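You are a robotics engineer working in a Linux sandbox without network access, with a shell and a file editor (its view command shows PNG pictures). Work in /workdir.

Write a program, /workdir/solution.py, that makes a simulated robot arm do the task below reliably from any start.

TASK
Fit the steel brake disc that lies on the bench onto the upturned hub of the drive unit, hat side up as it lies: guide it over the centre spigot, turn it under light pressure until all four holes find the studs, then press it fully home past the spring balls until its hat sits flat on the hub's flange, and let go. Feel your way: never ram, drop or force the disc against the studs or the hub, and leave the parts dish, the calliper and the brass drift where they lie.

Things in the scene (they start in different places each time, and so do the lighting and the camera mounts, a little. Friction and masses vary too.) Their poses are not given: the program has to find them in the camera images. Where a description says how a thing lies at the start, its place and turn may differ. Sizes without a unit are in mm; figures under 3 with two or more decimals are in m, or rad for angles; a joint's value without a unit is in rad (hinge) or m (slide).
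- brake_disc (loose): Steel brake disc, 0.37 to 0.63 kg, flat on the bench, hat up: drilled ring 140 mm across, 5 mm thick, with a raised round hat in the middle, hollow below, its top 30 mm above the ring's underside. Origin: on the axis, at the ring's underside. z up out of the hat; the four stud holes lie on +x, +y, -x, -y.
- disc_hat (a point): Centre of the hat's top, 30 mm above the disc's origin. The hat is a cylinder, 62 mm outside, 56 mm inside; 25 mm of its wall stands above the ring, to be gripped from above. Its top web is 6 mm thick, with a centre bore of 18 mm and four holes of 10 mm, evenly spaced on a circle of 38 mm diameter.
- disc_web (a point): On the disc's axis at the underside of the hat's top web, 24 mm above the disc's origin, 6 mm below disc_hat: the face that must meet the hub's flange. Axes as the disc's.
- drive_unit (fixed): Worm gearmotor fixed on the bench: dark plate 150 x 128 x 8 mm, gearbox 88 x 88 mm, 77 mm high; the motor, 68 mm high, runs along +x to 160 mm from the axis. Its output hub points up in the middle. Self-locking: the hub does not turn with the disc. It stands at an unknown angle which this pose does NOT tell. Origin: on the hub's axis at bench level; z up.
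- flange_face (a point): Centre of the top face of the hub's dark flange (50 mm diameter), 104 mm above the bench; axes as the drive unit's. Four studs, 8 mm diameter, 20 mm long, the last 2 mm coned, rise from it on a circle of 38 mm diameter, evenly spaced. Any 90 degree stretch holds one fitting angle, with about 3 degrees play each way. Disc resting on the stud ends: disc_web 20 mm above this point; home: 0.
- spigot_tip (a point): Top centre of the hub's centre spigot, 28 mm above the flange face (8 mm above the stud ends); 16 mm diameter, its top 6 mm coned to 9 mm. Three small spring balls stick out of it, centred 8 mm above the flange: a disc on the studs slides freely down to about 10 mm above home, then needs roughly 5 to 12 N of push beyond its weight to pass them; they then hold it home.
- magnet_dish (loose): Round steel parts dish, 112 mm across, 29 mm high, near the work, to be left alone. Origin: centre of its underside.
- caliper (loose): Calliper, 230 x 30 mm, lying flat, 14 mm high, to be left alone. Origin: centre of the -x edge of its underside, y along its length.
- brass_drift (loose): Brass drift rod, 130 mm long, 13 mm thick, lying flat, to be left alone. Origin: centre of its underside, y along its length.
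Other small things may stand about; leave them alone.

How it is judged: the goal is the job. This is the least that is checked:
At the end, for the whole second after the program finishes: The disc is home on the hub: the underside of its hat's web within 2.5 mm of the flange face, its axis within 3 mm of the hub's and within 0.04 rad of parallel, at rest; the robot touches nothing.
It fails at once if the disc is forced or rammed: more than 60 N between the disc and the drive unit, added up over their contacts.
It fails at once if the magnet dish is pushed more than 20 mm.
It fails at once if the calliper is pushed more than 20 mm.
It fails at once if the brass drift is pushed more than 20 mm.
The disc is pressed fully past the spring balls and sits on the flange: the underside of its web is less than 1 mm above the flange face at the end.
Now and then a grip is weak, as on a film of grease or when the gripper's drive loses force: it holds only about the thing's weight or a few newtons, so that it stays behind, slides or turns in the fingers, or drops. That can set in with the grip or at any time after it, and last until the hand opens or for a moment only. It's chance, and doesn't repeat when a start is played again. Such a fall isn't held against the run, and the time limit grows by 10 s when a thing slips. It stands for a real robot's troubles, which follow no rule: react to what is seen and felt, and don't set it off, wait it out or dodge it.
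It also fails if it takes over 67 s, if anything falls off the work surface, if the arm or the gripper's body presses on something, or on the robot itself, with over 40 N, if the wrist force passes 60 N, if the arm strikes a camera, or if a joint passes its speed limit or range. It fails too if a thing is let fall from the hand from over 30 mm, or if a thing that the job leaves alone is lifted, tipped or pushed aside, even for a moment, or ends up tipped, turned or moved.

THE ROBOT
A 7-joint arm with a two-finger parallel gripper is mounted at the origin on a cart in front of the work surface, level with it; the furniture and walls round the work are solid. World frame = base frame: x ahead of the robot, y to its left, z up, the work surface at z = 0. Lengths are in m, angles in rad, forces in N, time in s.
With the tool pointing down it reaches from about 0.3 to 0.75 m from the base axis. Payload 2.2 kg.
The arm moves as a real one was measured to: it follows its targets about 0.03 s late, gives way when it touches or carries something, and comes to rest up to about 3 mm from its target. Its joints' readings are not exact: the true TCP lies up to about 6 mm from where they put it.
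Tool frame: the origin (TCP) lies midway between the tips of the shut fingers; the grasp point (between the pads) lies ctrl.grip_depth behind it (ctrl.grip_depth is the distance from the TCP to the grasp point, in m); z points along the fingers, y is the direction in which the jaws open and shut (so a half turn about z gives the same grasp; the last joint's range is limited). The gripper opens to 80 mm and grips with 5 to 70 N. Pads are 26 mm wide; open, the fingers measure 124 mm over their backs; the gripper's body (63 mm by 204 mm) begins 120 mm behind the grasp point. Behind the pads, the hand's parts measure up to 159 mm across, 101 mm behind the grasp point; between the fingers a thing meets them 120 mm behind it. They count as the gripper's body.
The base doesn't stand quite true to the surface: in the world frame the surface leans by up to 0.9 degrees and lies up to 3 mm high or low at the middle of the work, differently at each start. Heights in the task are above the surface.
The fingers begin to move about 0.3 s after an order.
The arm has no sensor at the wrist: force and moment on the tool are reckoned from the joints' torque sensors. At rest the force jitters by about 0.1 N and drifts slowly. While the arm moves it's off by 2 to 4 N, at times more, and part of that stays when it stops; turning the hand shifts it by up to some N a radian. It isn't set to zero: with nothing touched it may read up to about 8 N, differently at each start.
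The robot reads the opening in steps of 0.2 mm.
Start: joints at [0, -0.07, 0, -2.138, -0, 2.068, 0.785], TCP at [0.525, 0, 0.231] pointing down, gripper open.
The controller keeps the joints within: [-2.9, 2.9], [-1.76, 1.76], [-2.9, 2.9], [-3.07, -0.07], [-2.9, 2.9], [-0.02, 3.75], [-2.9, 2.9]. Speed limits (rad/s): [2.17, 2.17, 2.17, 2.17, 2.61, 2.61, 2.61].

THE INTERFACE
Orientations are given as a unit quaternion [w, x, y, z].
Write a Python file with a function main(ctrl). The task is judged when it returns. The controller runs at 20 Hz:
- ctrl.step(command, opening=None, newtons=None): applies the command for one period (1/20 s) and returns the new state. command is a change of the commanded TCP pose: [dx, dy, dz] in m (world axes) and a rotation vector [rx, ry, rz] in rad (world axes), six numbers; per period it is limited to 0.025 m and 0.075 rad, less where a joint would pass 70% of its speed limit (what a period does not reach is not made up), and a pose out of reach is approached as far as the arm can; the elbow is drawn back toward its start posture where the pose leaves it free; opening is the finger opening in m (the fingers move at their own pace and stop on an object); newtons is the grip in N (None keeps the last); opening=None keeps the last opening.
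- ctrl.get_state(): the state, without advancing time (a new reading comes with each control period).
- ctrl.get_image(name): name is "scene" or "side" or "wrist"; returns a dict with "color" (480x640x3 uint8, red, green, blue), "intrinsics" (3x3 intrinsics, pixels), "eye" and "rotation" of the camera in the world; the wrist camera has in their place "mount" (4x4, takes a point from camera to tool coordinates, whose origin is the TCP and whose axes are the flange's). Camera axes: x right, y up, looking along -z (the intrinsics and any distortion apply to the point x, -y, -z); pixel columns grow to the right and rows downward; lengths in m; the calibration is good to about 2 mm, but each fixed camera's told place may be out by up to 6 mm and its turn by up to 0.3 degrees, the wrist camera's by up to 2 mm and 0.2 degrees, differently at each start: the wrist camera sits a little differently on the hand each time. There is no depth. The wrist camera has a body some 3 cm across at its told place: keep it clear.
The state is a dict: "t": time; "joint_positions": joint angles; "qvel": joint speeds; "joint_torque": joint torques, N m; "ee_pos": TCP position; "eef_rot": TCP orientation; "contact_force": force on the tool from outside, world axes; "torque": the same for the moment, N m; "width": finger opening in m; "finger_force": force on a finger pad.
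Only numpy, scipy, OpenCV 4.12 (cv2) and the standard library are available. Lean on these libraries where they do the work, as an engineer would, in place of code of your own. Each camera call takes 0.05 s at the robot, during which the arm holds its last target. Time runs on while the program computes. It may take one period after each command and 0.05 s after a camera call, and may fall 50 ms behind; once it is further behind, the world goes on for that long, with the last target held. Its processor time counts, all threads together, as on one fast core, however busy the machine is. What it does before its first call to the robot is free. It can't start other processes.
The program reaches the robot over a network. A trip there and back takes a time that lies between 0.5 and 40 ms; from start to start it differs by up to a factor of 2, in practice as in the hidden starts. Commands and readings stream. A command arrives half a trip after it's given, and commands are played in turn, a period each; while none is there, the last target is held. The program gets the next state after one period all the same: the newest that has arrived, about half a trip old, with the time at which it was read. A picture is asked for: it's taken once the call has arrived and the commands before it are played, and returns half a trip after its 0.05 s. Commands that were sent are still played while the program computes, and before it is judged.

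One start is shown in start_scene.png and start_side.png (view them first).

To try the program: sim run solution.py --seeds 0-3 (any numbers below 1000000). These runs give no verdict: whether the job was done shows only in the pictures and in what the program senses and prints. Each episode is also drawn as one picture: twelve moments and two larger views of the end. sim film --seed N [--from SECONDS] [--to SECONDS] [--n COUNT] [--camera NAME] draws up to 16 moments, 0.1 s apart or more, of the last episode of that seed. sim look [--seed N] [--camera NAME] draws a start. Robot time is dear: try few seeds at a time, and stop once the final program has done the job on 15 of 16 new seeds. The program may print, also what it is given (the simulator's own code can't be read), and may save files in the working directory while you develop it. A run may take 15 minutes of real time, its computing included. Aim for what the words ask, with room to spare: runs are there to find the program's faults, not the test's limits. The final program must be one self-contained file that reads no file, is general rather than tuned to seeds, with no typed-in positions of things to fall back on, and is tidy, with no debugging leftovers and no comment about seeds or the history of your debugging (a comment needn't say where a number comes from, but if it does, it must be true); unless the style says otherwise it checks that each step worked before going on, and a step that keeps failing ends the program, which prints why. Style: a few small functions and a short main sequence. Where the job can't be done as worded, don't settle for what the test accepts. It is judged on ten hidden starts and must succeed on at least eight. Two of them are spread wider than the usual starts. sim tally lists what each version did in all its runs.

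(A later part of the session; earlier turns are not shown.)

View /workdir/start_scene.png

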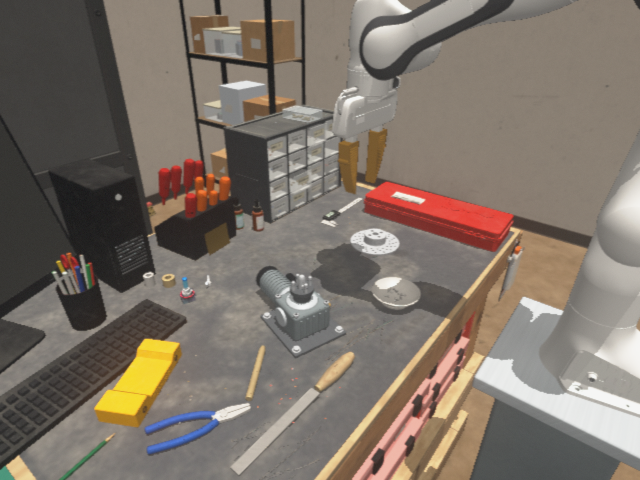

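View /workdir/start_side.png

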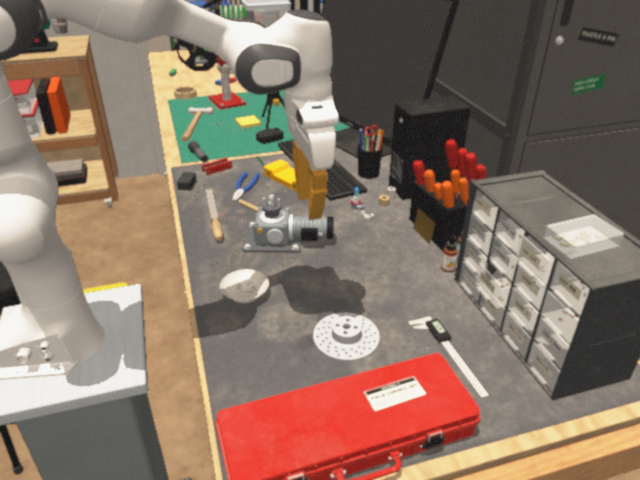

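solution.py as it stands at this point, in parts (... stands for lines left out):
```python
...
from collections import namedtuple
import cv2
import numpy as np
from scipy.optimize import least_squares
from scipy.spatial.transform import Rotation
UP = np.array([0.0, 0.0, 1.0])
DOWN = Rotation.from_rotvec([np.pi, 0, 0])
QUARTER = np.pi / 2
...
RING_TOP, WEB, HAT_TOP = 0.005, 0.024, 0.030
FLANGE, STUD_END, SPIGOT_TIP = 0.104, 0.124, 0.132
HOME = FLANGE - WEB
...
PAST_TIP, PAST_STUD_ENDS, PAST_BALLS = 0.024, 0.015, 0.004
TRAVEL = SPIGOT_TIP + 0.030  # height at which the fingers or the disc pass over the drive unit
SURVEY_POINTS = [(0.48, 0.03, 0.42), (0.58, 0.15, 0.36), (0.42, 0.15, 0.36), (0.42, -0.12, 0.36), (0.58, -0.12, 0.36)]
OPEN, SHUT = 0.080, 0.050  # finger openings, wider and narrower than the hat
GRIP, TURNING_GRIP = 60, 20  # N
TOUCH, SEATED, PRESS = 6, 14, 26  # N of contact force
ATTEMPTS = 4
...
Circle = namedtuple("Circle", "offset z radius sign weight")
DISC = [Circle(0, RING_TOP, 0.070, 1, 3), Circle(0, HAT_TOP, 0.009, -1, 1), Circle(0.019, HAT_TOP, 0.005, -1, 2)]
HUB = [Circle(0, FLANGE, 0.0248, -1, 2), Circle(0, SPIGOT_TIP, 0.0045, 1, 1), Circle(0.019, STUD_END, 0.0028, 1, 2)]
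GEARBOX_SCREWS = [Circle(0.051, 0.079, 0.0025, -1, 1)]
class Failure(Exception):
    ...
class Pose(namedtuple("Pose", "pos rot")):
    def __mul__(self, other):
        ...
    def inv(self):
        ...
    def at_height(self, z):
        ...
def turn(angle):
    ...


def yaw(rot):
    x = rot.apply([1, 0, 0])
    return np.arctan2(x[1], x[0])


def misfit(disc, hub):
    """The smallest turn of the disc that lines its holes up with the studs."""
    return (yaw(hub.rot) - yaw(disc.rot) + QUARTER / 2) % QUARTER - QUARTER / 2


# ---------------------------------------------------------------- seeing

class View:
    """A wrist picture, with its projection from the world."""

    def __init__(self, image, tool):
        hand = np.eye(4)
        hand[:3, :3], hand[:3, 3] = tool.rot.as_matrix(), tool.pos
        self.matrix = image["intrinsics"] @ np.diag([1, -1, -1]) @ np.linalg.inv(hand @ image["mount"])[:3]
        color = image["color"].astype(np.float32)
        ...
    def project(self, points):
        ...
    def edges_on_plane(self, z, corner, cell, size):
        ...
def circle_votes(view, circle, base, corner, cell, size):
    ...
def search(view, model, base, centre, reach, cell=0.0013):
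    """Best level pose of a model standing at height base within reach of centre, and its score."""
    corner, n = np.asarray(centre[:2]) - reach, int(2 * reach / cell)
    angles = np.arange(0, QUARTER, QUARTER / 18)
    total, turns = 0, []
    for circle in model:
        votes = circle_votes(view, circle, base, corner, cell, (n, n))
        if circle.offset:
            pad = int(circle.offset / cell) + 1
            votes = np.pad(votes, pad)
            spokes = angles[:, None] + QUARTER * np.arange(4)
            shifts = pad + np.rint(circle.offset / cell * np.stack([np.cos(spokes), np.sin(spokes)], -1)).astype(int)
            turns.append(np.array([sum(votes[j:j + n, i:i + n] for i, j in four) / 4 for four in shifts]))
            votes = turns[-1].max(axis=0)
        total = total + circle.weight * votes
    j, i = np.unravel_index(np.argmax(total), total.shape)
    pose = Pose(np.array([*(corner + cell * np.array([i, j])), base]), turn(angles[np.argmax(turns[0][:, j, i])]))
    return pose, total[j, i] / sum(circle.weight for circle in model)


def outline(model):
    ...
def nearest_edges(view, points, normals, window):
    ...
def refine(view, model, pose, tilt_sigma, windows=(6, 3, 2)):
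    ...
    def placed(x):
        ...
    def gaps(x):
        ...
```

```bash
cd /workdir; python3 - <<'E'
s=open('work.py').read()
def rep(a,b):
    global s
    assert s.count(a)==1,a
    s=s.replace(a,b)
rep('''    angles = np.arange(0, QUARTER, QUARTER / 18)
    total, turns = 0, []
''','''    total, turns = 0, []
''')
rep('''            spokes = angles''','''            angles = np.arange(0, QUARTER, 0.0018 / circle.offset)
            spokes = angles''')
rep('''            turns.append(np.array([sum(votes[j:j + n, i:i + n] for i, j in four) / 4 for four in shifts]))
            votes = turns[-1].max(axis=0)
''','''            by_angle = np.array([sum(votes[j:j + n, i:i + n] for i, j in four) for four in shifts])
            turns.append((angles, by_angle))
            votes = by_angle.max(axis=0) / 4
''')
rep('''    pose = Pose(np.array([*(corner + cell * np.array([i, j])), base]), turn(angles[np.argmax(turns[0][:, j, i])]))
''','''    angles, by_angle = turns[0]
    pose = Pose(np.array([*(corner + cell * np.array([i, j])), base]), turn(angles[np.argmax(by_angle[:, j, i])]))
''')
rep('''    g, _ = search(view, GEARBOX_SCREWS, hub.pos[2], hub.pos, 0.06, 0.0007) #DBG
    g, gm = refine(view, GEARBOX_SCREWS, g, 0.002) #DBG
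    print('hub', fmt(hub), matched.round(2), _, 'screws', fmt(g), gm) #DBG
''','''    print('hub', fmt(hub), matched.round(2), _) #DBG
''')
rep('''def misfit(disc, hub):''','''def lean(rot):
    """The rotation that tips the vertical onto rot's z axis."""
    return Rotation.align_vectors([rot.apply(UP)], [UP])[0]


def misfit(disc, hub):''')
rep('''

# ---------------------------------------------------------------- seeing
''','''

def above_home(disc, hub):
    return (hub.inv() * disc).pos[2] - HOME


def on_spigot(disc, hub):
    return np.linalg.norm((hub.inv() * disc).pos[:2]) < 0.005 and above_home(disc, hub) < PAST_TIP


def square_to_bench(hub, disc):
    """Give the hub the bench's lean, which the wide disc lying on it shows best; the stud ends stay where seen."""
    rot = lean(disc.rot) * turn(yaw(hub.rot))
    return Pose(hub.pos + hub.rot.apply(STUD_END * UP) - rot.apply(STUD_END * UP), rot)


# ---------------------------------------------------------------- seeing
''')
rep('''def above_home(disc, hub):
    return disc.pos[2] - hub.pos[2] - HOME


''','')
rep('''def on_spigot(disc, hub):
    return np.linalg.norm(disc.pos[:2] - hub.pos[:2]) < 0.004 and above_home(disc, hub) < PAST_TIP


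''','')
rep("Rotation.align_vectors([axis], [UP])[0] * turn(-misfit","lean(disc.rot) * turn(-misfit")
rep('''        arm.step([*sideways, 2 * max(last - z - 1.5 * stride, 0) - stride])
''','''        arm.step([*sideways, 0] + (stride - 2 * max(last - z - 1.5 * stride, 0)) * arm.target.rot.apply(UP))
''')
a=s.index("    for height, speed in (("); b=s.index("def turn_onto_studs")
s=s[:a]+'''    arm.move(in_line(arm.disc, hub, TRAVEL) * arm.held.inv(), limit=12)
    check_grip(arm)
    goal = in_line(arm.disc, hub, SPIGOT_TIP - WEB + 0.008)
    arm.move(goal * arm.held.inv(), 0.06, limit=12)
    arm.rest(3)
    arm.move(Pose(arm.target.pos + (goal.pos - arm.disc.pos) * [1, 1, 0], arm.target.rot))


'''+s[b:]
rep('''def square_to_bench''','''def in_line(disc, hub, height):
    """The nearest pose of the disc, at a height on the hub's axis, that has its holes in line with the studs."""
    return hub * Pose(height * UP, turn(yaw(disc.rot) + misfit(disc, hub) - yaw(hub.rot)))


def square_to_bench''')
rep('''        disc = start = locate_disc(arm, hub)
''','''        disc = start = locate_disc(arm, hub)
        hub = square_to_bench(hub, start)
''')
rep('''            spin = np.sign(end - angle) * stride * UP
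            arm.step(np.cross(spin, arm.pose.pos - arm.disc.pos), spin)
            angle += spin[2]
''','''            angle += np.sign(end - angle) * stride
            spin = np.sign(end - angle) * stride * hub.rot.apply(UP)
            arm.step(np.cross(spin, arm.pose.pos - arm.disc.pos), spin)
''')
open('work.py','w').write(s)
E
cat > inj_angle.py <<'E'

_sq = square_to_bench
def square_to_bench(hub, disc):
    h = _sq(hub, disc); return Pose(h.pos + np.array(OFF), h.rot * turn(np.radians(ERR)))
E
mk(){ cat work.py > $1; echo "$2" >> $1; cat $3 wrap.py >> $1; }
mk d1.py "ERR=7; OFF=[0,0,0]" inj_angle.py; sim run d1.py --seeds 20
mk d2.py "ERR=25; OFF=[0.002,-0.002,0]" inj_angle.py; sim run d2.py --seeds 21
```

```text
seed 20: ran (30.38 s, 0.87 s of it while the program computed)
  peaks (forces smoothed over 0.04 s; joint_speed as a share of its limit): {'wrist_N': 9.1, 'joint_speed': 0.46}
  printed:
    survey [486.4 114.4   0. ] [ 0.   0.  81.4] 0.8
    hub [487.3 116.2  -3. ] [ 0.  -0.1 83.1] [0.99 0.75 0.66] 0.79792374
    survey [425.3 -63.7  -3. ] [ 0.   0.  21.7] 0.94
    disc [425.9 -62.2  -1.6] [-0.2  0.2 20.3] [1. 1. 1.] 0.97
    touch [-0.1 -0.5  4.8] 8.4
    disc [426.5 -62.6  -0.7] [-0.4  0.1 20.9] [0.99 0.73 0.8 ] 0.79
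      held [ 0.1 -0.3  4.8] turned 0.5
    Trying again: the disc slipped out of the fingers.
    disc [425.6 -62.5  -1.3] [-0.2  0.1 20.7] [1. 1. 1.] 0.96
    touch [0.  0.3 4.1] 15.2667
    disc [425.5 -62.4  -0.7] [-0.4  0.1 20.9] [1.   0.77 0.83] 0.78
      held [-0.6 -0.3  4.7] turned 0.1
    disc [424.  -62.8 155.8] [-0.5  0.4 20.9] [0.84 0.81 0.75] 0.72
      held [-0.7 -0.2  5.1] turned 0.1
    disc [487.5 115.4 156.2] [ 0.1  0.4 -0.1] [0.7  0.62 0.7 ] 0.55
      held [-0.6 -0.2  5. ] turned -0.0
    disc [488.4 115.9  96.5] [-0.3 -2.1  0.1] [0.73 0.65 0.7 ] 0.59
      held [ 0.2 -0.2  4.9] turned 0.1
    contact 19.5 [1.5 0.3] [-1.8 -0.8  7.4] 21.8417
       turn 0.6 -0.2 19.3 [-2.  -1.1  7. ] [-0.31  0.41 -0.06]
       turn 1.2 -0.8 19.3 [-2.  -1.2  8.1] [-0.43  0.46 -0.12]
       turn 1.8 -1.3 19.3 [-2.2 -1.1 10.3] [-0.39  0.59 -0.14]
       turn 2.4 -1.9 19.4 [-3.8 -1.4 12. ] [-0.48  1.02 -0.19]
       turn 3.0 -2.5 19.6 [-4.3 -0.7 11.6] [-0.33  1.14 -0.2 ]
       turn 3.6 -3.2 19.8 [-4.4 -1.4 11.2] [-0.38  1.16 -0.06]
       turn 4.2 -3.8 19.9 [-5.3 -0.3 10.9] [-0.02  1.33 -0.16]
       turn 4.8 -4.4 20.0 [-4.2 -0.6 11.5] [-0.15  1.08 -0.01]
       turn 5.4 -5.1 20.2 [-2.8 -0.9 10.2] [-0.14  0.71  0.06]
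       turn 6.0 -5.7 20.3 [-2.6 -0.7 10.3] [-0.12  0.72  0.04]
       turn 6.6 -6.3 20.3 [-2.6 -0.9 10.4] [-0.25  0.64  0.06]
       turn 7.2 -6.9 20.4 [-1.7 -0.5 10.6] [-0.21  0.53  0.11]
       turn 7.8 -7.5 20.4 [-1.9 -0.4 10.6] [-0.22  0.52  0.09]
       turn 8.4 -8.1 20.5 [-1.6 -0.6 10.5] [-0.22  0.48  0.11]
       turn 9.0 -8.7 20.5 [-1.4 -0.7 10.3] [-0.21  0.46  0.13]
       turn 9.6 -9.3 20.5 [-1.5 -1.4 10.7] [-0.27  0.46  0.13]
       turn 9.0 -9.4 20.5 [-1.4 -0.7 10.3] [-0.06  0.48  0.24]
       turn 8.4 -8.8 20.5 [-0.8 -0.8  9.7] [-0.1   0.36  0.21]
       turn 7.8 -8.1 20.5 [-0.5 -0.2  9.7] [-0.12  0.32  0.23]
       turn 7.2 -7.5 20.5 [-0.4 -0.5 10. ] [-0.26  0.29  0.24]
       turn 6.6 -6.9 20.5 [-0.5 -0.5  9.5] [-0.25  0.28  0.21]
       turn 6.0 -6.3 20.5 [-0.2 -0.8  8.8] [-0.23  0.23  0.24]
       turn 5.4 -5.7 20.5 [-0.4 -1.1  8.5] [-0.25  0.22  0.24]
       turn 4.8 -5.1 20.5 [-0.2 -1.   9.1] [-0.33  0.23  0.25]
       turn 4.2 -4.5 20.5 [-0.1 -0.9  8.8] [-0.32  0.21  0.24]
       turn 3.6 -3.9 20.5 [ 0.3 -1.3  8.5] [-0.36  0.17  0.28]
       turn 3.0 -3.3 20.5 [ 0.1 -1.1  8. ] [-0.32  0.14  0.23]
       turn 2.4 -2.7 20.5 [ 0.3 -0.9  7.8] [-0.32  0.09  0.25]
       turn 1.8 -2.1 20.4 [ 0.4 -1.2  7.8] [-0.3   0.09  0.25]
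       turn 1.2 -1.5 20.4 [ 0.5 -0.9  7.6] [-0.28 -0.    0.23]
       turn 0.6 -0.9 20.3 [ 0.6 -1.4  7.1] [-0.34 -0.    0.26]
       turn -0.0 -0.3 20.2 [ 0.7 -1.2  7.2] [-0.35 -0.01  0.27]
       turn -0.6 0.3 20.1 [ 0.5 -1.4  7.1] [-0.36 -0.03  0.26]
       turn -1.2 0.9 20.0 [ 1.1 -1.2  6.4] [-0.31 -0.08  0.31]
       turn -1.8 1.5 19.2 [ 1.1 -0.   1.7] [ 0.11 -0.02  0.27]
    pressed 0.8 [-1.5 -2.3 14.6] 26.7667
    disc [487.2 114.7  77.6] [-0.6  0.6 86. ] [0.9  0.31 0.64] 0.59
    The disc is home. 0.0005816549857702163
    data/log_a88fbc78.pkl
seed 20 drawn, picture: /workdir/pics/film_6_20.png
1 run
seed 21: stopped at 77.00 s: out of time (77.0 s, 1.94 s of it while the program computed)
  peaks (forces smoothed over 0.04 s; joint_speed as a share of its limit): {'wrist_N': 9.17, 'joint_speed': 0.6}
  printed:
    survey [686.6  80.6   0. ] [ 0.   0.  81.4] 0.42
    survey [689.1  81.    0. ] [ 0.   0.  81.4] 0.71
    hub [688.   82.   -2.6] [ 0.5  0.7 78.2] [0.93 1.   1.  ] 0.75055224
    survey [ 611.2 -153.4   -2.6] [ 0.   0.  54.3] 0.98
    disc [ 610.  -152.8   -0.8] [-0.1  1.6 52.5] [1.   0.92 1.  ] 0.95
    touch [0.4 0.4 5.2] 10.1083
    disc [ 6.105e+02 -1.522e+02 -3.000e-01] [-0.   1.6 52.9] [1.   0.73 1.  ] 0.78
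      held [-0.1 -0.5  5.4] turned 0.4
    disc [ 609.8 -152.7  155.4] [ 0.   1.8 52.6] [0.87 0.46 0.78] 0.52
      held [-0.  -0.5  5.4] turned -0.2
    disc [693.   79.  155.6] [-0.9  1.4 13. ] [0.89 0.88 0.91] 0.63
      held [-0.1 -0.3  5.5] turned -0.0
    disc [690.1  81.4  96.9] [-0.5  1.6 13.2] [0.93 1.   0.97] 0.74
      held [-0.1 -0.4  5.5] turned 0.1
    contact 19.5 [1.3 3. ] [-0.5  1.5  3.5] 16.575
       turn 0.6 -0.3 19.5 [-0.4  2.   3.6] [ 0.47  0.46 -0.14]
       turn 1.2 -1.0 19.5 [-0.8  2.2  3.9] [ 0.51  0.49 -0.08]
       turn 1.8 -1.6 19.5 [-0.5  2.2  3.8] [ 0.52  0.52 -0.13]
       turn 2.4 -2.2 19.6 [-0.5  1.8  4.8] [ 0.39  0.37 -0.08]
       turn 3.0 -2.8 19.8 [-0.7  1.9  4.5] [ 0.3   0.22 -0.08]
       turn 3.6 -3.4 19.9 [0.  2.3 4. ] [ 0.16  0.18 -0.23]
       turn 4.2 -3.9 19.9 [-0.1  2.2  3.9] [ 0.11  0.12 -0.23]
       turn 4.8 -4.5 19.9 [-0.3  2.1  4.3] [ 0.19  0.23 -0.19]
       turn 5.4 -5.1 19.9 [-0.9  1.9  4.7] [ 0.26  0.24 -0.12]
       turn 6.0 -5.7 19.9 [-1.1  2.   4.7] [ 0.28  0.23 -0.09]
       turn 6.6 -6.3 19.9 [-0.9  1.9  4.7] [ 0.29  0.26 -0.11]
       turn 7.2 -7.0 20.0 [-0.7  1.8  4.3] [ 0.26  0.21 -0.11]
       turn 7.8 -7.6 20.0 [-0.7  1.5  3.9] [ 0.28  0.17 -0.05]
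       turn 8.4 -8.2 20.0 [-0.6  1.4  3.8] [ 0.24  0.13 -0.1 ]
       turn 9.0 -8.8 20.0 [-0.4  1.9  3.1] [ 0.18  0.07 -0.16]
       turn 9.6 -9.4 20.0 [-0.3  1.9  3.1] [ 0.2   0.08 -0.15]
       turn 9.0 -9.4 20.0 [-0.7  2.9  3.8] [ 0.47  0.15 -0.11]
       turn 8.4 -8.8 20.0 [-1.2  2.3  4.1] [ 0.21  0.27 -0.16]
       turn 7.8 -8.2 20.0 [-0.8  2.3  4.4] [ 0.18  0.38 -0.2 ]
       turn 7.2 -7.6 20.0 [-0.3  3.   4.5] [ 0.23  0.42 -0.31]
       turn 6.6 -7.0 20.0 [-0.7  2.7  4.7] [ 0.31  0.41 -0.21]
       turn 6.0 -6.4 20.0 [-0.9  2.4  4.7] [ 0.37  0.34 -0.12]
       turn 5.4 -5.8 20.0 [-1.3  2.2  4.5] [ 0.35  0.25 -0.05]
       turn 4.8 -5.2 20.0 [-1.3  2.5  4.3] [ 0.27  0.23 -0.1 ]
       turn 4.2 -4.6 20.0 [-1.3  1.8  4. ] [ 0.28  0.14 -0.  ]
       turn 3.6 -4.0 20.0 [-0.9  1.8  4.4] [ 0.32  0.26 -0.04]
       turn 3.0 -3.4 20.0 [-0.4  1.9  4.7] [ 0.35  0.32 -0.09]
       turn 2.4 -2.8 20.0 [-1.1  1.7  4.8] [0.37 0.26 0.01]
       turn 1.8 -2.2 20.0 [-1.1  1.3  4.8] [0.4  0.27 0.04]
       turn 1.2 -1.6 20.0 [-1.1  1.3  5.3] [0.47 0.31 0.1 ]
       turn 0.6 -1.0 20.0 [-1.1  1.   5.3] [0.49 0.33 0.12]
       turn -0.0 -0.4 20.0 [-1.4  1.   5. ] [0.48 0.23 0.19]
       turn -0.6 0.2 20.0 [-1.1  0.5  5.1] [0.52 0.26 0.22]
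       turn -1.2 0.8 20.0 [-1.1  0.6  5.3] [0.53 0.3  0.19]
       turn -1.8 1.4 20.0 [-1.3  0.2  5.2] [0.55 0.23 0.28]
       turn -2.4 2.0 20.0 [-0.4  0.1  5.1] [0.54 0.3  0.19]
       turn -3.0 2.6 20.0 [-0.3  0.1  4.6] [0.51 0.24 0.22]
       turn -3.6 3.2 20.1 [-0.6  0.6  4.9] [0.47 0.24 0.15]
       turn -4.2 3.8 20.1 [-0.4  1.2  5.3] [0.44 0.31 0.05]
       turn -4.8 4.4 20.1 [-0.1  1.   5.2] [0.43 0.34 0.03]
       turn -5.4 5.0 20.1 [0.1 1.9 5. ] [ 0.35  0.34 -0.09]
       turn -6.0 5.6 20.1 [-0.3  1.1  4.9] [0.4  0.3  0.03]
       turn -6.6 6.2 20.1 [-0.4  1.3  5.3] [0.44 0.35 0.03]
       turn -7.2 6.8 20.1 [-0.5  1.   5.4] [0.47 0.33 0.1 ]
       turn -7.8 7.4 20.1 [-0.7  1.   5.2] [0.47 0.31 0.11]
       turn -8.4 8.0 20.1 [-0.9  0.7  5.2] [0.49 0.29 0.2 ]
       turn -9.0 8.6 20.1 [-0.3  0.6  4.8] [0.41 0.29 0.13]
       turn -9.6 9.2 20.1 [-0.5  0.9  4.3] [0.33 0.23 0.1 ]
       turn -9.0 9.3 20.1 [-0.2  0.1  4.4] [0.02 0.18 0.02]
       turn -8.4 8.7 20.1 [-0.   1.   4.3] [0.22 0.1  0.02]
       turn -7.8 8.0 20.2 [-0.1  1.1  4.2] [0.28 0.08 0.02]
       turn -7.2 7.5 20.2 [0.1 0.6 3.9] [0.19 0.02 0.05]
       turn -6.6 6.9 20.2 [-0.   0.4  4.1] [0.23 0.02 0.09]
       turn -6.0 6.3 20.2 [0.6 0.6 4.8] [ 0.29  0.17 -0.01]
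       turn -5.4 5.7 20.2 [0.9 0.9 5. ] [ 0.28  0.21 -0.1 ]
       turn -4.8 5.1 20.2 [0.7 1.1 4.9] [ 0.28  0.19 -0.1 ]
       turn -4.2 4.5 20.2 [0.6 0.9 5.1] [ 0.33  0.21 -0.04]
       turn -3.6 3.9 20.1 [0.4 0.4 5. ] [0.37 0.17 0.04]
       turn -3.0 3.3 20.1 [0.1 0.3 4.9] [0.36 0.15 0.08]
       turn -2.4 2.7 20.1 [0.7 0.4 5.2] [0.35 0.24 0.01]
       turn -1.8 2.1 20.1 [0.8 0.8 5.1] [ 0.31  0.22 -0.05]
       turn -1.2 1.5 20.1 [0.9 0.8 5.5] [ 0.36  0.3  -0.05]
       turn -0.6 0.9 20.1 [1.  0.9 5.1] [ 0.31  0.27 -0.09]
       turn -0.0 0.3 20.1 [0.5 0.5 4.8] [0.36 0.19 0.04]
       turn 0.6 -0.3 20.1 [0.6 0.3 4.1] [0.28 0.1  0.03]
       turn 1.2 -0.9 20.1 [0.6 1.  4.3] [ 0.25  0.15 -0.08]
       turn 1.8 -1.5 20.1 [0.1 0.4 4.3] [0.32 0.13 0.04]
       turn 2.4 -2.1 20.1 [-0.   0.7  4.3] [0.33 0.12 0.06]
       turn 3.0 -2.7 20.1 [-0.3  0.7  4.2] [0.29 0.08 0.06]
       turn 3.6 -3.3 20.1 [-0.2  1.   4.3] [ 0.28  0.13 -0.01]
       turn 4.2 -3.9 20.1 [-0.6  0.6  4.2] [0.34 0.08 0.1 ]
       turn 4.8 -4.5 20.1 [-1.1  0.7  3.6] [ 0.28 -0.04  0.15]
       turn 5.4 -5.1 20.1 [-0.8  0.3  3.1] [ 0.28 -0.08  0.14]
       turn 6.0 -5.7 20.1 [-0.9  0.3  3.4] [ 0.32 -0.02  0.16]
       turn 6.6 -6.3 20.1 [-0.9  0.5  3.3] [ 0.3  -0.02  0.13]
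       turn 7.2 -6.9 20.1 [-0.9  0.8  2.7] [ 0.24 -0.08  0.08]
       turn 7.8 -7.6 20.2 [-0.8  0.9  3.1] [ 0.27 -0.02  0.05]
       turn 8.4 -8.2 20.2 [-0.4  0.6  2.6] [ 0.28 -0.03  0.08]
       turn 9.0 -8.8 20.2 [-0.6  0.7  3. ] [0.3  0.01 0.05]
       turn 9.6 -9.4 20.2 [-0.5  0.9  3.1] [ 0.28  0.04 -0.  ]
       turn 10.2 -10.0 20.2 [-0.7  0.7  3. ] [0.3  0.02 0.06]
       turn 10.8 -10.6 20.2 [-1.   0.7  3.4] [0.3  0.1  0.06]
       turn 11.4 -11.2 20.2 [-0.9  1.1  3.7] [ 0.31  0.2  -0.01]
       turn 12.0 -11.8 20.2 [-1.4  0.8  3.6] [0.35 0.14 0.07]
       turn 12.6 -12.4 20.2 [-0.7  1.2  3.8] [ 0.33  0.23 -0.04]
       turn 13.2 -13.0 20.2 [-0.8  1.8  3.8] [ 0.26  0.18 -0.14]
       turn 13.8 -13.6 20.2 [-0.8  2.1  3.7] [ 0.24  0.21 -0.19]
       turn 14.4 -14.2 20.2 [-0.4  2.1  3.7] [ 0.26  0.23 -0.19]
       turn 15.0 -14.8 20.2 [-0.4  2.2  4.1] [ 0.27  0.28 -0.22]
       turn 15.6 -15.4 20.2 [-0.2  1.8  3.4] [ 0.27  0.2  -0.17]
       turn 16.2 -16.0 20.3 [0.1 1.9 3.7] [ 0.28  0.27 -0.21]
       turn 16.8 -16.6 20.3 [-0.1  2.   3.4] [ 0.29  0.23 -0.2 ]
       turn 17.4 -17.2 20.3 [-0.8  2.   3.5] [ 0.29  0.18 -0.17]
       turn 18.0 -17.8 20.3 [-1.1  1.8  3.3] [ 0.3   0.11 -0.11]
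       turn 18.6 -18.4 20.3 [-1.4  1.8  3.3] [ 0.31  0.07 -0.11]
       turn 19.2 -19.0 20.3 [-1.4  2.   3.2] [ 0.28  0.04 -0.16]
       turn 19.8 -19.6 20.3 [-1.5  2.3  3.2] [ 0.28  0.06 -0.19]
       turn 20.4 -20.2 20.3 [-1.5  2.3  3.7] [ 0.29  0.13 -0.19]
       turn 21.0 -20.8 20.3 [-1.6  2.5  3.7] [ 0.29  0.13 -0.2 ]
       turn 21.6 -21.4 20.3 [-1.3  2.2  4. ] [ 0.32  0.19 -0.19]
       turn 22.2 -22.0 20.3 [-2.   2.2  4.3] [ 0.35  0.19 -0.16]
       turn 22.8 -22.6 20.3 [-2.   2.3  4.2] [ 0.33  0.17 -0.18]
       turn 23.4 -23.2 20.3 [-1.6  1.7  3.9] [ 0.39  0.14 -0.1 ]
       turn 24.0 -23.8 20.3 [-1.4  1.8  4. ] [ 0.38  0.19 -0.13]
       turn 24.6 -24.4 20.3 [-1.2  2.   3.6] [ 0.36  0.16 -0.15]
       turn 25.2 -25.0 20.3 [-1.   2.3  3.5] [ 0.32  0.14 -0.24]
       turn 25.8 -25.6 20.3 [-0.7  2.1  3.1] [ 0.34  0.1  -0.21]
       turn 26.4 -26.2 20.3 [-0.3  1.4  3.3] [ 0.42  0.19 -0.09]
       turn 27.0 -26.8 20.3 [-0.9  1.8  3.4] [ 0.37  0.12 -0.16]
       turn 27.6 -27.4 20.3 [-0.9  1.8  3. ] [ 0.38  0.05 -0.15]
       turn 28.2 -28.0 20.3 [-1.2  2.1  2.6] [ 0.36 -0.04 -0.2 ]
       turn 28.8 -28.6 20.3 [-1.1  1.9  2.2] [ 0.37 -0.12 -0.16]
       turn 29.4 -29.2 20.3 [-1.3  1.7  2.1] [ 0.41 -0.15 -0.11]
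       turn 30.0 -29.8 20.3 [-1.4  1.4  2.1] [ 0.44 -0.15 -0.05]
       turn 30.6 -30.4 20.3 [-1.1  1.5  2.1] [ 0.42 -0.12 -0.1 ]
       turn 31.2 -31.0 20.3 [-0.3  1.4  2. ] [ 0.46 -0.05 -0.08]
       turn 31.8 -31.6 20.3 [-0.6  1.7  2.6] [ 0.43  0.01 -0.14]
       turn 32.4 -32.2 20.3 [-1.   2.2  2.9] [ 0.38  0.   -0.24]
       turn 33.0 -32.8 20.3 [-1.5  2.   3.1] [ 0.41  0.03 -0.19]
       turn 33.6 -33.4 20.3 [-1.3  2.2  3.6] [ 0.38  0.11 -0.24]
       turn 34.2 -34.0 20.3 [-1.4  2.3  3.7] [ 0.38  0.14 -0.26]
       turn 34.8 -34.6 20.3 [-1.2  2.9  4.4] [ 0.32  0.28 -0.38]
       turn 35.4 -35.2 20.3 [-1.4  2.4  3.9] [ 0.38  0.19 -0.28]
       turn 36.0 -35.8 20.3 [-1.1  2.2  3.6] [ 0.4   0.17 -0.24]
       turn 36.6 -36.4 20.3 [-1.6  2.4  3.5] [ 0.38  0.09 -0.28]
       turn 37.2 -37.0 20.3 [-1.6  2.2  3.3] [ 0.41  0.07 -0.24]
       turn 37.8 -37.6 20.3 [-1.7  2.4  3.2] [ 0.4   0.02 -0.29]
       turn 38.4 -38.2 20.3 [-1.4  2.3  3.1] [ 0.41  0.05 -0.28]
       turn 39.0 -38.8 20.3 [-1.2  2.3  3.3] [ 0.41  0.11 -0.27]
       turn 39.6 -39.4 20.3 [-1.4  2.3  3.8] [ 0.43  0.17 -0.26]
       turn 40.2 -40.0 20.3 [-1.8  2.3  3.4] [ 0.42  0.09 -0.28]
       turn 40.8 -40.6 20.3 [-1.6  2.   3.7] [ 0.44  0.17 -0.24]
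       turn 41.4 -41.2 20.3 [-1.5  2.3  3.9] [ 0.43  0.19 -0.27]
       turn 42.0 -41.8 20.3 [-1.4  2.7  3.3] [ 0.4   0.13 -0.33]
       turn 42.6 -42.4 20.3 [-1.3  2.5  3.7] [ 0.42  0.19 -0.3 ]
       turn 43.2 -43.0 20.3 [-1.6  2.3  3.8] [ 0.43  0.22 -0.29]
       turn 43.8 -43.6 20.3 [-1.4  2.5  3.9] [ 0.42  0.26 -0.32]
       turn 44.4 -44.2 20.3 [-1.2  2.6  3.9] [ 0.4   0.28 -0.34]
       turn 45.0 -44.8 20.3 [-1.1  2.4  3.4] [ 0.46  0.22 -0.29]
       turn 45.6 44.6 20.3 [-1.7  2.3  3.6] [ 0.45  0.18 -0.29]
       turn 46.2 44.0 20.3 [-1.7  2.1  3.9] [ 0.47  0.25 -0.26]
       turn 46.8 43.4 20.3 [-1.3  2.4  4. ] [ 0.44  0.29 -0.3 ]
       turn 47.4 42.8 20.3 [-1.5  2.7  4.2] [ 0.4   0.32 -0.37]
       turn 46.8 42.8 20.3 [-2.   3.5  4.1] [ 0.53  0.31 -0.37]
       turn 46.2 43.4 20.3 [-2.   3.   4.3] [ 0.38  0.38 -0.37]
       turn 45.6 44.0 20.3 [-2.6  3.6  4.3] [ 0.51  0.32 -0.4 ]
       turn 45.0 44.6 20.3 [-2.9  3.5  4.5] [ 0.54  0.4  -0.37]
       turn 44.4 -44.8 20.2 [-3.2  3.6  4.4] [ 0.53  0.37 -0.4 ]
       turn 43.8 -44.2 20.3 [-2.7  3.4  4.3] [ 0.52  0.4  -0.36]
       turn 43.2 -43.6 20.3 [-3.   3.5  4.3] [ 0.46  0.35 -0.42]
       turn 42.6 -43.0 20.3 [-2.4  3.6  3.7] [ 0.43  0.31 -0.42]
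       turn 42.0 -42.4 20.3 [-2.4  3.   3.7] [ 0.49  0.29 -0.32]
       turn 41.4 -41.8 20.3 [-2.8  3.6  3.7] [ 0.44  0.26 -0.4 ]
       turn 40.8 -41.2 20.3 [-3.1  3.7  3.8] [ 0.43  0.22 -0.45]
       turn 40.2 -40.6 20.3 [-2.8  3.7  3.5] [ 0.44  0.2  -0.43]
       turn 39.6 -40.0 20.3 [-2.8  3.5  4.2] [ 0.44  0.31 -0.4 ]
       turn 39.0 -39.4 20.3 [-3.1  3.3  4.4] [ 0.46  0.3  -0.35]
       turn 38.4 -38.8 20.3 [-3.   3.1  4.5] [ 0.47  0.3  -0.31]
       turn 37.8 -38.2 20.3 [-2.8  2.5  4.3] [ 0.53  0.27 -0.22]
       turn 37.2 -37.6 20.3 [-2.6  2.9  4.7] [ 0.46  0.38 -0.29]
       turn 36.6 -37.0 20.3 [-2.8  2.6  4.1] [ 0.51  0.23 -0.21]
       turn 36.0 -36.4 20.3 [-2.5  2.4  3.8] [ 0.52  0.2  -0.19]
       turn 35.4 -35.8 20.3 [-2.2  3.   4.2] [ 0.47  0.26 -0.27]
       turn 34.8 -35.2 20.3 [-1.7  2.9  4.6] [ 0.45  0.41 -0.27]
< truncated lines 246-508 >
       turn 4.8 -5.0 19.2 [-1.8  1.1  6.9] [0.4  0.28 0.03]
       turn 4.2 -4.4 19.2 [-1.6  1.1  7.8] [0.43 0.41 0.01]
       turn 3.6 -3.8 19.2 [-1.8  1.3  7.4] [ 0.37  0.31 -0.01]
       turn 3.0 -3.2 19.2 [-1.7  0.7  7.6] [0.44 0.3  0.1 ]
       turn 2.4 -2.6 19.2 [-2.4  1.   7.6] [0.41 0.22 0.11]
       turn 1.8 -2.0 19.2 [-2.9  0.8  7.7] [0.45 0.22 0.18]
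       turn 1.2 -1.4 19.2 [-2.9  0.7  7.1] [0.39 0.08 0.21]
       turn 0.6 -0.8 19.2 [-2.6  0.9  7.3] [0.39 0.15 0.15]
       turn -0.0 -0.2 19.2 [-2.1  0.8  7. ] [0.35 0.15 0.13]
       turn -0.6 0.4 19.2 [-1.7  0.8  7. ] [0.35 0.21 0.07]
       turn -1.2 1.0 19.2 [-1.8  0.5  7.2] [0.41 0.21 0.14]
       turn -1.8 1.6 19.2 [-1.7  0.4  7.3] [0.44 0.25 0.16]
       turn -2.4 2.2 19.2 [-1.6  0.7  6.4] [0.33 0.15 0.11]
       turn -3.0 2.8 19.2 [-2.   0.4  6.6] [0.34 0.09 0.2 ]
       turn -3.6 3.4 19.2 [-1.8  0.4  6.4] [0.36 0.1  0.19]
       turn -4.2 4.0 19.2 [-1.5  0.6  6.6] [0.35 0.15 0.13]
       turn -4.8 4.6 19.3 [-1.8  1.1  7.1] [0.35 0.19 0.08]
       turn -5.4 5.2 19.3 [-1.8  0.8  7.4] [0.41 0.26 0.11]
       turn -6.0 5.8 19.3 [-1.6  2.   7. ] [ 0.24  0.19 -0.03]
       turn -6.6 6.4 19.3 [-1.1  1.4  7. ] [ 0.29  0.26 -0.05]
       turn -7.2 7.0 19.2 [-1.2  1.7  7.2] [ 0.28  0.29 -0.05]
       turn -7.8 7.6 19.3 [-0.9  0.8  6.5] [0.25 0.22 0.  ]
       turn -8.4 8.2 19.2 [-0.8  0.7  7. ] [0.32 0.32 0.  ]
       turn -9.0 8.8 19.2 [-1.   0.8  7.2] [0.34 0.35 0.03]
       turn -9.6 9.4 19.2 [-1.5  0.6  7.2] [0.32 0.32 0.09]
       turn -9.0 9.5 19.2 [-1.1 -0.4  7.1] [0.05 0.3  0.  ]
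       turn -8.4 8.9 19.2 [-0.6  0.6  7.4] [ 0.38  0.22 -0.01]
       turn -7.8 8.2 19.2 [-0.4  0.8  7.8] [ 0.42  0.25 -0.04]
       turn -7.2 7.7 19.3 [-0.7  0.8  8. ] [ 0.31  0.2  -0.05]
       turn -6.6 7.1 19.3 [-0.7  1.   7.7] [ 0.24  0.13 -0.07]
       turn -6.0 6.5 19.3 [-1.1  0.5  7.3] [0.22 0.   0.05]
       turn -5.4 5.9 19.2 [-1.2  0.4  7.4] [0.28 0.03 0.07]
       turn -4.8 5.3 19.2 [-0.4  0.4  7.7] [ 0.33  0.15 -0.01]
       turn -4.2 4.7 19.2 [0.3 0.5 7.5] [ 0.28  0.17 -0.11]
       turn -3.6 4.1 19.2 [0.3 0.6 7.7] [ 0.29  0.19 -0.11]
       turn -3.0 3.5 19.2 [-0.   0.3  7.3] [ 0.25  0.11 -0.07]
       turn -2.4 2.9 19.2 [-0.2  0.4  7.6] [ 0.24  0.13 -0.1 ]
       turn -1.8 2.3 19.2 [-0.3  0.3  7.9] [ 0.31  0.15 -0.03]
       turn -1.2 1.7 19.2 [-0.6  0.2  8. ] [0.33 0.11 0.03]
       turn -0.6 1.1 19.2 [-0.3  0.1  8.5] [ 0.4   0.25 -0.01]
       turn -0.0 0.5 19.2 [-0.1  0.   8.7] [0.44 0.28 0.  ]
       turn 0.6 -0.1 19.2 [-0.5  0.1  8.5] [0.4  0.22 0.03]
       turn 1.2 -0.7 19.2 [-0.6  0.2  8.4] [0.4  0.24 0.01]
       turn 1.8 -1.3 19.1 [-0.6  0.4  8.8] [ 0.42  0.27 -0.03]
       turn 2.4 -1.9 19.2 [ 0.  -0.3  8.7] [0.48 0.36 0.02]
       turn 3.0 -2.5 19.1 [-0.3 -0.1  8.4] [0.44 0.27 0.02]
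       turn 3.6 -3.1 19.2 [-0.7 -0.2  8.3] [0.43 0.21 0.07]
       turn 4.2 -3.7 19.2 [-1.1  0.1  8.5] [0.44 0.22 0.06]
       turn 4.8 -4.3 19.2 [-1.4  0.7  8.7] [ 0.39  0.24 -0.02]
       turn 5.4 -4.9 19.1 [-0.3  0.1  8.3] [ 0.42  0.29 -0.02]
       turn 6.0 -5.5 19.2 [-1.   0.4  7.9] [ 0.37  0.18 -0.01]
       turn 6.6 -6.1 19.2 [-1.3  0.7  7.7] [ 0.35  0.16 -0.02]
       turn 7.2 -6.7 19.2 [-1.6  0.5  7.5] [0.38 0.14 0.02]
       turn 7.8 -7.3 19.2 [-1.4  0.4  7. ] [0.32 0.07 0.01]
       turn 8.4 -7.9 19.2 [-1.4  0.4  7.2] [0.35 0.13 0.01]
       turn 9.0 -8.5 19.2 [-1.4  0.3  7. ] [0.37 0.14 0.03]
       turn 9.6 -9.1 19.2 [-1.4  0.8  6.5] [ 0.3   0.05 -0.04]
       turn 10.2 -9.7 19.2 [-0.8  0.8  6.4] [ 0.28  0.12 -0.12]
       turn 10.8 -10.3 19.2 [-0.4  0.7  7.1] [ 0.33  0.27 -0.13]
       turn 11.4 -10.9 19.2 [0.1 0.2 7.2] [ 0.38  0.45 -0.09]
       turn 12.0 -11.5 19.2 [ 0.1 -0.1  7.3] [ 0.42  0.48 -0.05]
       turn 12.6 -12.1 19.2 [0.3 0.3 7.8] [ 0.43  0.6  -0.13]
       turn 13.2 -12.7 19.2 [-0.3  0.5  7.9] [ 0.4   0.53 -0.13]
       turn 13.8 -13.3 19.2 [-0.5  1.   6.9] [ 0.29  0.34 -0.19]
       turn 14.4 -13.9 19.2 [-0.9  1.4  7.2] [ 0.27  0.34 -0.23]
       turn 15.0 -14.5 19.2 [-0.9  0.8  7.1] [ 0.32  0.31 -0.16]
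       turn 15.6 -15.1 19.2 [-0.9  1.1  7.1] [ 0.29  0.31 -0.18]
       turn 16.2 -15.7 19.2 [-1.1  0.9  6.9] [ 0.31  0.25 -0.13]
       turn 16.8 -16.3 19.1 [-0.7  1.2  7.4] [ 0.31  0.36 -0.22]
       turn 17.4 -16.9 19.1 [-1.   1.3  7.1] [ 0.29  0.29 -0.22]
       turn 18.0 -17.5 19.1 [-1.3  1.3  7.2] [ 0.3   0.3  -0.19]
       turn 18.6 -18.1 19.1 [-1.1  1.3  7.8] [ 0.33  0.42 -0.22]
       turn 19.2 -18.7 19.1 [-1.1  1.   7.3] [ 0.34  0.34 -0.16]
       turn 19.8 -19.3 19.1 [-1.2  1.2  7.8] [ 0.34  0.39 -0.19]
       turn 20.4 -19.9 19.1 [-1.2  1.1  8. ] [ 0.35  0.46 -0.19]
       turn 21.0 -20.5 19.1 [-1.5  0.9  7.7] [ 0.36  0.38 -0.14]
       turn 21.6 -21.1 19.1 [-1.9  1.1  7.8] [ 0.35  0.37 -0.16]
       turn 22.2 -21.7 19.1 [-1.7  0.9  8. ] [ 0.38  0.41 -0.12]
       turn 22.8 -22.3 19.1 [-1.7  1.2  7.3] [ 0.32  0.31 -0.19]
       turn 23.4 -22.9 19.1 [-1.5  1.6  7.5] [ 0.29  0.35 -0.27]
       turn 24.0 -23.5 19.1 [-1.7  0.8  7.3] [ 0.36  0.33 -0.14]
       turn 24.6 -24.1 19.1 [-1.3  0.7  7.5] [ 0.37  0.42 -0.14]
       turn 25.2 -24.7 19.1 [-1.3  0.9  7.3] [ 0.36  0.36 -0.14]
       turn 25.8 -25.3 19.1 [-1.6  0.6  7.1] [ 0.37  0.34 -0.12]
       turn 26.4 -25.9 19.1 [-1.4  0.4  7.3] [ 0.4   0.41 -0.09]
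       turn 27.0 -26.5 19.1 [-1.3  0.3  7.4] [ 0.42  0.43 -0.07]
       turn 27.6 -27.1 19.1 [-1.6  1.   7.2] [ 0.35  0.37 -0.18]
       turn 28.2 -27.7 19.1 [-1.6  1.1  6. ] [ 0.31  0.16 -0.21]
       turn 28.8 -28.3 19.1 [-1.2  1.   5.8] [ 0.3   0.13 -0.23]
       turn 29.4 -28.9 19.1 [-1.7  1.   5.9] [ 0.33  0.11 -0.18]
       turn 30.0 -29.5 19.1 [-1.2  1.   6.1] [ 0.33  0.21 -0.21]
       turn 30.6 -30.1 19.1 [-1.2  1.2  6.2] [ 0.31  0.24 -0.24]
       turn 31.2 -30.8 19.1 [-1.5  0.9  6.3] [ 0.35  0.22 -0.19]
       turn 31.8 -31.4 19.1 [-1.4  1.2  6.6] [ 0.31  0.26 -0.25]
       turn 32.4 -32.0 19.1 [-1.7  1.7  6.3] [ 0.25  0.22 -0.35]
       turn 33.0 -32.6 19.1 [-1.7  1.6  6.4] [ 0.27  0.2  -0.33]
       turn 33.6 -33.2 19.1 [-1.6  1.3  6.8] [ 0.3   0.32 -0.27]
       turn 34.2 -33.8 19.1 [-1.9  1.5  6.8] [ 0.3   0.28 -0.3 ]
       turn 34.8 -34.4 19.1 [-2.1  1.6  6.5] [ 0.28  0.21 -0.34]
       turn 35.4 -35.0 19.1 [-1.7  1.4  6.5] [ 0.29  0.25 -0.3 ]
       turn 36.0 -35.6 19.1 [-1.4  1.4  6.9] [ 0.31  0.33 -0.29]
       turn 36.6 -36.2 19.1 [-1.6  1.3  6.8] [ 0.31  0.3  -0.28]
       turn 37.2 -36.8 19.1 [-1.2  1.3  7. ] [ 0.33  0.41 -0.29]
       turn 37.8 -37.4 19.1 [-1.4  0.9  6.8] [ 0.38  0.32 -0.2 ]
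       turn 38.4 -38.0 19.1 [-1.7  1.2  6.8] [ 0.34  0.31 -0.27]
       turn 39.0 -38.6 19.1 [-1.7  1.2  7. ] [ 0.34  0.33 -0.26]
       turn 39.6 -39.2 19.1 [-1.9  0.8  6.6] [ 0.39  0.26 -0.2 ]
       turn 40.2 -39.8 19.1 [-1.8  1.   6.3] [ 0.38  0.2  -0.24]
       turn 40.8 -40.4 19.1 [-1.1  1.3  6.3] [ 0.35  0.26 -0.25]
       turn 41.4 -41.0 19.1 [-1.   0.9  6.3] [ 0.39  0.25 -0.22]
       turn 42.0 -41.6 19.1 [-1.4  0.9  6.3] [ 0.38  0.23 -0.21]
       turn 42.6 -42.2 19.1 [-1.7  0.7  6.4] [ 0.4   0.26 -0.19]
       turn 43.2 -42.8 19.1 [-1.4  0.4  7. ] [ 0.43  0.38 -0.13]
       turn 43.8 -43.4 19.1 [-1.8  0.8  7.4] [ 0.39  0.4  -0.21]
       turn 44.4 -44.0 19.1 [-1.6  1.   7.2] [ 0.36  0.4  -0.26]
       turn 45.0 -44.6 19.1 [-1.4  1.5  7.3] [ 0.32  0.43 -0.34]
       turn 45.6 44.8 19.1 [-1.6  1.5  7.3] [ 0.33  0.39 -0.33]
       turn 46.2 44.2 19.0 [-2.   1.5  7.3] [ 0.33  0.35 -0.36]
       turn 46.8 43.6 19.0 [-2.   1.2  7.2] [ 0.36  0.35 -0.33]
       turn 47.4 43.0 19.0 [-2.1  1.2  7.5] [ 0.35  0.4  -0.32]
       turn 46.8 43.0 19.0 [-2.2  1.4  7.3] [ 0.55  0.41 -0.18]
       turn 46.2 43.6 19.0 [-2.6  1.4  7.8] [ 0.32  0.44 -0.28]
       turn 45.6 44.2 19.0 [-2.8  1.8  8.5] [ 0.44  0.56 -0.31]
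       turn 45.0 44.8 19.0 [-2.8  1.8  8.2] [ 0.46  0.52 -0.28]
       turn 44.4 -44.6 19.0 [-3.4  1.6  9.3] [ 0.46  0.69 -0.24]
       turn 43.8 -44.0 19.0 [-2.8  1.2  8.9] [ 0.49  0.68 -0.15]
       turn 43.2 -43.4 19.0 [-2.8  1.   8.2] [ 0.48  0.57 -0.15]
       turn 42.6 -42.8 19.0 [-2.5  0.9  8.3] [ 0.48  0.61 -0.11]
       turn 42.0 -42.2 19.0 [-2.3  1.3  8.3] [ 0.42  0.62 -0.19]
       turn 41.4 -41.6 19.0 [-2.7  1.4  8.4] [ 0.42  0.61 -0.22]
       turn 40.8 -41.0 19.0 [-2.5  0.9  8.5] [ 0.48  0.63 -0.12]
       turn 40.2 -40.4 19.0 [-3.   1.1  8.6] [ 0.47  0.58 -0.13]
       turn 39.6 -39.8 19.0 [-2.8  1.1  8.3] [ 0.47  0.53 -0.15]
       turn 39.0 -39.2 19.0 [-2.8  1.7  8.2] [ 0.41  0.5  -0.23]
       turn 38.4 -38.6 19.0 [-2.9  1.3  8. ] [ 0.44  0.43 -0.16]
       turn 37.8 -38.0 19.0 [-2.8  0.9  7.8] [ 0.48  0.43 -0.1 ]
       turn 37.2 -37.4 19.1 [-2.6  0.8  7.7] [ 0.5   0.39 -0.07]
       turn 36.6 -36.8 19.1 [-3.1  1.6  8.1] [ 0.42  0.44 -0.2 ]
       turn 36.0 -36.2 19.1 [-3.3  1.6  8.4] [ 0.4   0.44 -0.22]
       turn 35.4 -35.6 19.1 [-3.3  1.1  8.7] [ 0.45  0.46 -0.12]
       turn 34.8 -35.0 19.1 [-2.9  0.8  8. ] [ 0.48  0.38 -0.08]
       turn 34.2 -34.4 19.1 [-3.   0.9  7.9] [ 0.49  0.36 -0.08]
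       turn 33.6 -33.8 19.1 [-3.1  0.8  8.1] [ 0.49  0.37 -0.04]
       turn 33.0 -33.2 19.1 [-3.2  0.7  8. ] [ 0.49  0.33 -0.02]
       turn 32.4 -32.6 19.1 [-3.4  1.3  8.3] [ 0.42  0.35 -0.15]
       turn 31.8 -32.0 19.1 [-3.5  1.   8.9] [ 0.48  0.41 -0.07]
       turn 31.2 -31.4 19.1 [-3.4  1.3  9.1] [ 0.44  0.45 -0.11]
       turn 30.6 -30.8 19.1 [-3.   0.9  8.8] [ 0.48  0.43 -0.04]
       turn 30.0 -30.2 19.1 [-2.9  0.4  8.7] [0.53 0.4  0.04]
       turn 29.4 -29.6 19.1 [-3.   0.8  8.7] [ 0.5   0.37 -0.02]
       turn 28.8 -29.0 19.1 [-3.1  0.5  8.5] [0.52 0.31 0.04]
       turn 28.2 -28.4 19.1 [-2.7  0.4  8.6] [0.52 0.34 0.04]
       turn 27.6 -27.8 19.1 [-2.5  0.8  8.3] [ 0.5   0.32 -0.01]
       turn 27.0 -27.2 19.1 [-2.6  0.8  8.2] [ 0.48  0.26 -0.02]
       turn 26.4 -26.6 19.2 [-2.3  1.1  8.5] [ 0.43  0.35 -0.09]
       turn 25.8 -26.0 19.2 [-2.   1.4  8.8] [ 0.43  0.41 -0.14]
       turn 25.2 -25.4 19.2 [-2.2  1.6  8.7] [ 0.4   0.35 -0.17]
       turn 24.6 -24.8 19.2 [-2.5  1.5  8.6] [ 0.41  0.3  -0.12]
       turn 24.0 -24.2 19.2 [-2.2  1.6  8.6] [ 0.4   0.34 -0.14]
       turn 23.4 -23.6 19.2 [-0.9  1.4  8.5] [ 0.41  0.45 -0.14]
       turn 22.8 -23.0 19.2 [-1.1  1.3  8.5] [ 0.43  0.45 -0.13]
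       turn 22.2 -22.4 19.2 [-1.6  1.6  8.4] [ 0.38  0.37 -0.15]
       turn 21.6 -21.8 19.2 [-2.2  1.8  8.3] [ 0.36  0.35 -0.18]
       turn 21.0 -21.2 19.2 [-2.   2.1  8.5] [ 0.33  0.42 -0.25]
       turn 20.4 -20.6 19.2 [-1.9  2.   8.4] [ 0.33  0.43 -0.23]
       turn 19.8 -20.0 19.2 [-1.3  2.3  9. ] [ 0.32  0.63 -0.31]
       turn 19.2 -19.4 19.2 [-1.   1.8  9. ] [ 0.37  0.67 -0.24]
       turn 18.6 -18.8 19.2 [-1.4  1.4  8.6] [ 0.4   0.6  -0.14]
       turn 18.0 -18.2 19.3 [-1.2  1.4  8.2] [ 0.39  0.57 -0.13]
       turn 17.4 -17.6 19.3 [-1.5  1.2  8. ] [ 0.39  0.51 -0.11]
       turn 16.8 -17.0 19.3 [-1.6  1.4  8.2] [ 0.38  0.56 -0.13]
       turn 16.2 -16.4 19.3 [-1.7  1.6  8.2] [ 0.36  0.57 -0.18]
       turn 15.6 -15.8 19.3 [-1.8  1.8  8. ] [ 0.34  0.53 -0.2 ]
       turn 15.0 -15.2 19.3 [-1.5  1.8  8.5] [ 0.37  0.64 -0.2 ]
       turn 14.4 -14.6 19.3 [-2.   1.4  8.3] [ 0.42  0.56 -0.1 ]
       turn 13.8 -14.0 19.3 [-1.9  1.2  8.2] [ 0.41  0.53 -0.08]
       turn 13.2 -13.4 19.3 [-1.7  1.   8.7] [ 0.49  0.63 -0.04]
       turn 12.6 -12.8 19.3 [-1.4  1.   8.7] [ 0.48  0.65 -0.06]
       turn 12.0 -12.2 19.3 [-1.9  0.9  8.4] [ 0.48  0.53 -0.01]
       turn 11.4 -11.6 19.3 [-1.8  1.   8.6] [ 0.47  0.56 -0.05]
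       turn 10.8 -11.0 19.3 [-1.3  1.3  8. ] [ 0.42  0.53 -0.1 ]
       turn 10.2 -10.4 19.3 [-1.   1.   7.6] [ 0.41  0.5  -0.09]
       turn 9.6 -9.8 19.3 [-1.1  0.9  7.6] [ 0.42  0.49 -0.07]
       turn 9.0 -9.2 19.3 [-0.8  1.1  7.7] [ 0.41  0.49 -0.1 ]
       turn 8.4 -8.6 19.3 [-0.8  1.   7.8] [ 0.42  0.52 -0.09]
       turn 7.8 -8.0 19.3 [-0.4  1.2  8.1] [ 0.42  0.59 -0.14]
       turn 7.2 -7.4 19.3 [-0.7  1.1  8.1] [ 0.45  0.53 -0.1 ]
       turn 6.6 -6.8 19.3 [-0.9  1.4  8.3] [ 0.44  0.51 -0.11]
       turn 6.0 -6.2 19.3 [-0.9  1.3  8.4] [ 0.45  0.53 -0.1 ]
       turn 5.4 -5.6 19.3 [-1.3  1.5  8.1] [ 0.41  0.43 -0.1 ]
       turn 4.8 -5.0 19.3 [-1.4  2.   7.5] [ 0.32  0.31 -0.16]
       turn 4.2 -4.4 19.3 [-1.   2.6  7.5] [ 0.26  0.32 -0.26]
       turn 3.6 -3.8 19.3 [-1.2  2.7  7.6] [ 0.27  0.32 -0.26]
       turn 3.0 -3.2 19.3 [-1.   2.1  7. ] [ 0.26  0.23 -0.17]
       turn 2.4 -2.6 19.3 [-0.5  2.3  6.8] [ 0.23  0.24 -0.25]
       turn 1.8 -2.0 19.3 [-0.5  1.9  6.8] [ 0.27  0.24 -0.2 ]
       turn 1.2 -1.4 19.3 [-0.4  2.1  6.7] [ 0.23  0.24 -0.23]
       turn 0.6 -0.8 19.3 [-0.7  2.1  6.3] [ 0.18  0.14 -0.22]
       turn -0.0 -0.2 19.4 [-0.1  2.1  6.8] [ 0.24  0.26 -0.26]
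       turn -0.6 0.4 19.4 [-0.1  2.   7. ] [ 0.27  0.29 -0.25]
       turn -1.2 1.0 19.4 [-0.1  2.3  6.9] [ 0.21  0.27 -0.29]
       turn -1.8 1.6 19.4 [-0.7  2.   7.1] [ 0.3   0.23 -0.15]
       turn -2.4 2.2 19.4 [-0.1  2.2  7.1] [ 0.27  0.3  -0.26]
       turn -3.0 2.8 19.4 [-0.4  2.5  7.3] [ 0.22  0.27 -0.27]
       turn -3.6 3.4 19.4 [-1.   2.3  7.2] [ 0.25  0.21 -0.18]
       turn -4.2 4.0 19.4 [-1.3  2.1  7.6] [ 0.31  0.24 -0.1 ]
       turn -4.8 4.6 19.4 [-1.7  1.7  7.3] [0.31 0.15 0.  ]
       turn -5.4 5.2 19.3 [-1.6  1.4  7.3] [0.35 0.15 0.04]
       turn -6.0 5.8 19.3 [-1.2  1.   7.2] [0.38 0.19 0.05]
       turn -6.6 6.4 19.3 [-0.9  1.4  6.8] [ 0.28  0.16 -0.02]
       turn -7.2 7.0 19.3 [-1.   1.   6.7] [0.32 0.15 0.04]
       turn -7.8 7.6 19.3 [-1.1  0.9  6.9] [0.36 0.17 0.08]
       turn -8.4 8.2 19.3 [-0.9  1.   6.3] [0.23 0.11 0.02]
       turn -9.0 8.8 19.3 [-0.8  0.3  6.3] [0.32 0.13 0.1 ]
       turn -9.6 9.4 19.3 [-1.3  0.1  6.2] [0.29 0.05 0.19]
    Trying again: the holes did not find the studs.
    disc [689.7  80.8  96.5] [-0.9  1.3  3.1] [0.92 0.73 0.86] 0.77
    touch [0.2 0.1 4.6] 70.9417
    disc [689.8  81.2  96.8] [-0.9  1.4  3.4] [0.95 0.92 0.91] 0.72
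      held [-0.4 -0.3  5.4] turned 0.3
    disc [689.   81.2 155.7] [-0.8  1.6  3.3] [0.93 0.77 0.95] 0.72
      held [-0.4 -0.3  5.5] turned -0.0
    disc [692.4  80.6 155.9] [-0.5  1.4 13.2] [0.92 0.88 0.93] 0.64
      held [-0.3 -0.4  5.4] turned 0.1
    disc [690.1  81.3  96.9] [-0.7  1.4 13.3] [0.92 0.96 0.95] 0.74
      held [-0.3 -0.4  5.4] turned 0.1
    contact 19.5 [1.3 2.9] [-0.6  1.5  2.5] 76.3417
       turn 0.6 -0.3 19.5 [-0.4  1.3  2. ] [ 0.31  0.49 -0.21]
       turn 1.2 -0.9 19.5 [-0.1  1.7  2.1] [ 0.4   0.44 -0.19]
       turn 1.8 -1.5 19.5 [-0.   2.2  2.4] [ 0.41  0.53 -0.27]
       turn 2.4 -2.1 19.5 [-0.5  2.4  2.9] [ 0.46  0.61 -0.28]
       turn 3.0 -2.7 19.5 [-0.7  2.   2.5] [ 0.35  0.45 -0.2 ]
       turn 3.6 -3.3 19.5 [-0.8  2.2  2.7] [ 0.29  0.45 -0.24]
       turn 4.2 -3.9 19.5 [-0.9  1.9  2.6] [ 0.28  0.44 -0.21]
       turn 4.8 -4.5 19.5 [-0.9  1.9  2.6] [ 0.28  0.42 -0.2 ]
       turn 5.4 -5.1 19.5 [-0.7  2.   3. ] [ 0.34  0.53 -0.23]
       turn 6.0 -5.7 19.5 [-1.   2.   2.9] [ 0.33  0.52 -0.22]
    data/log_37083106.pkl
seed 21 drawn, picture: /workdir/pics/film_7_21.png
1 run
```

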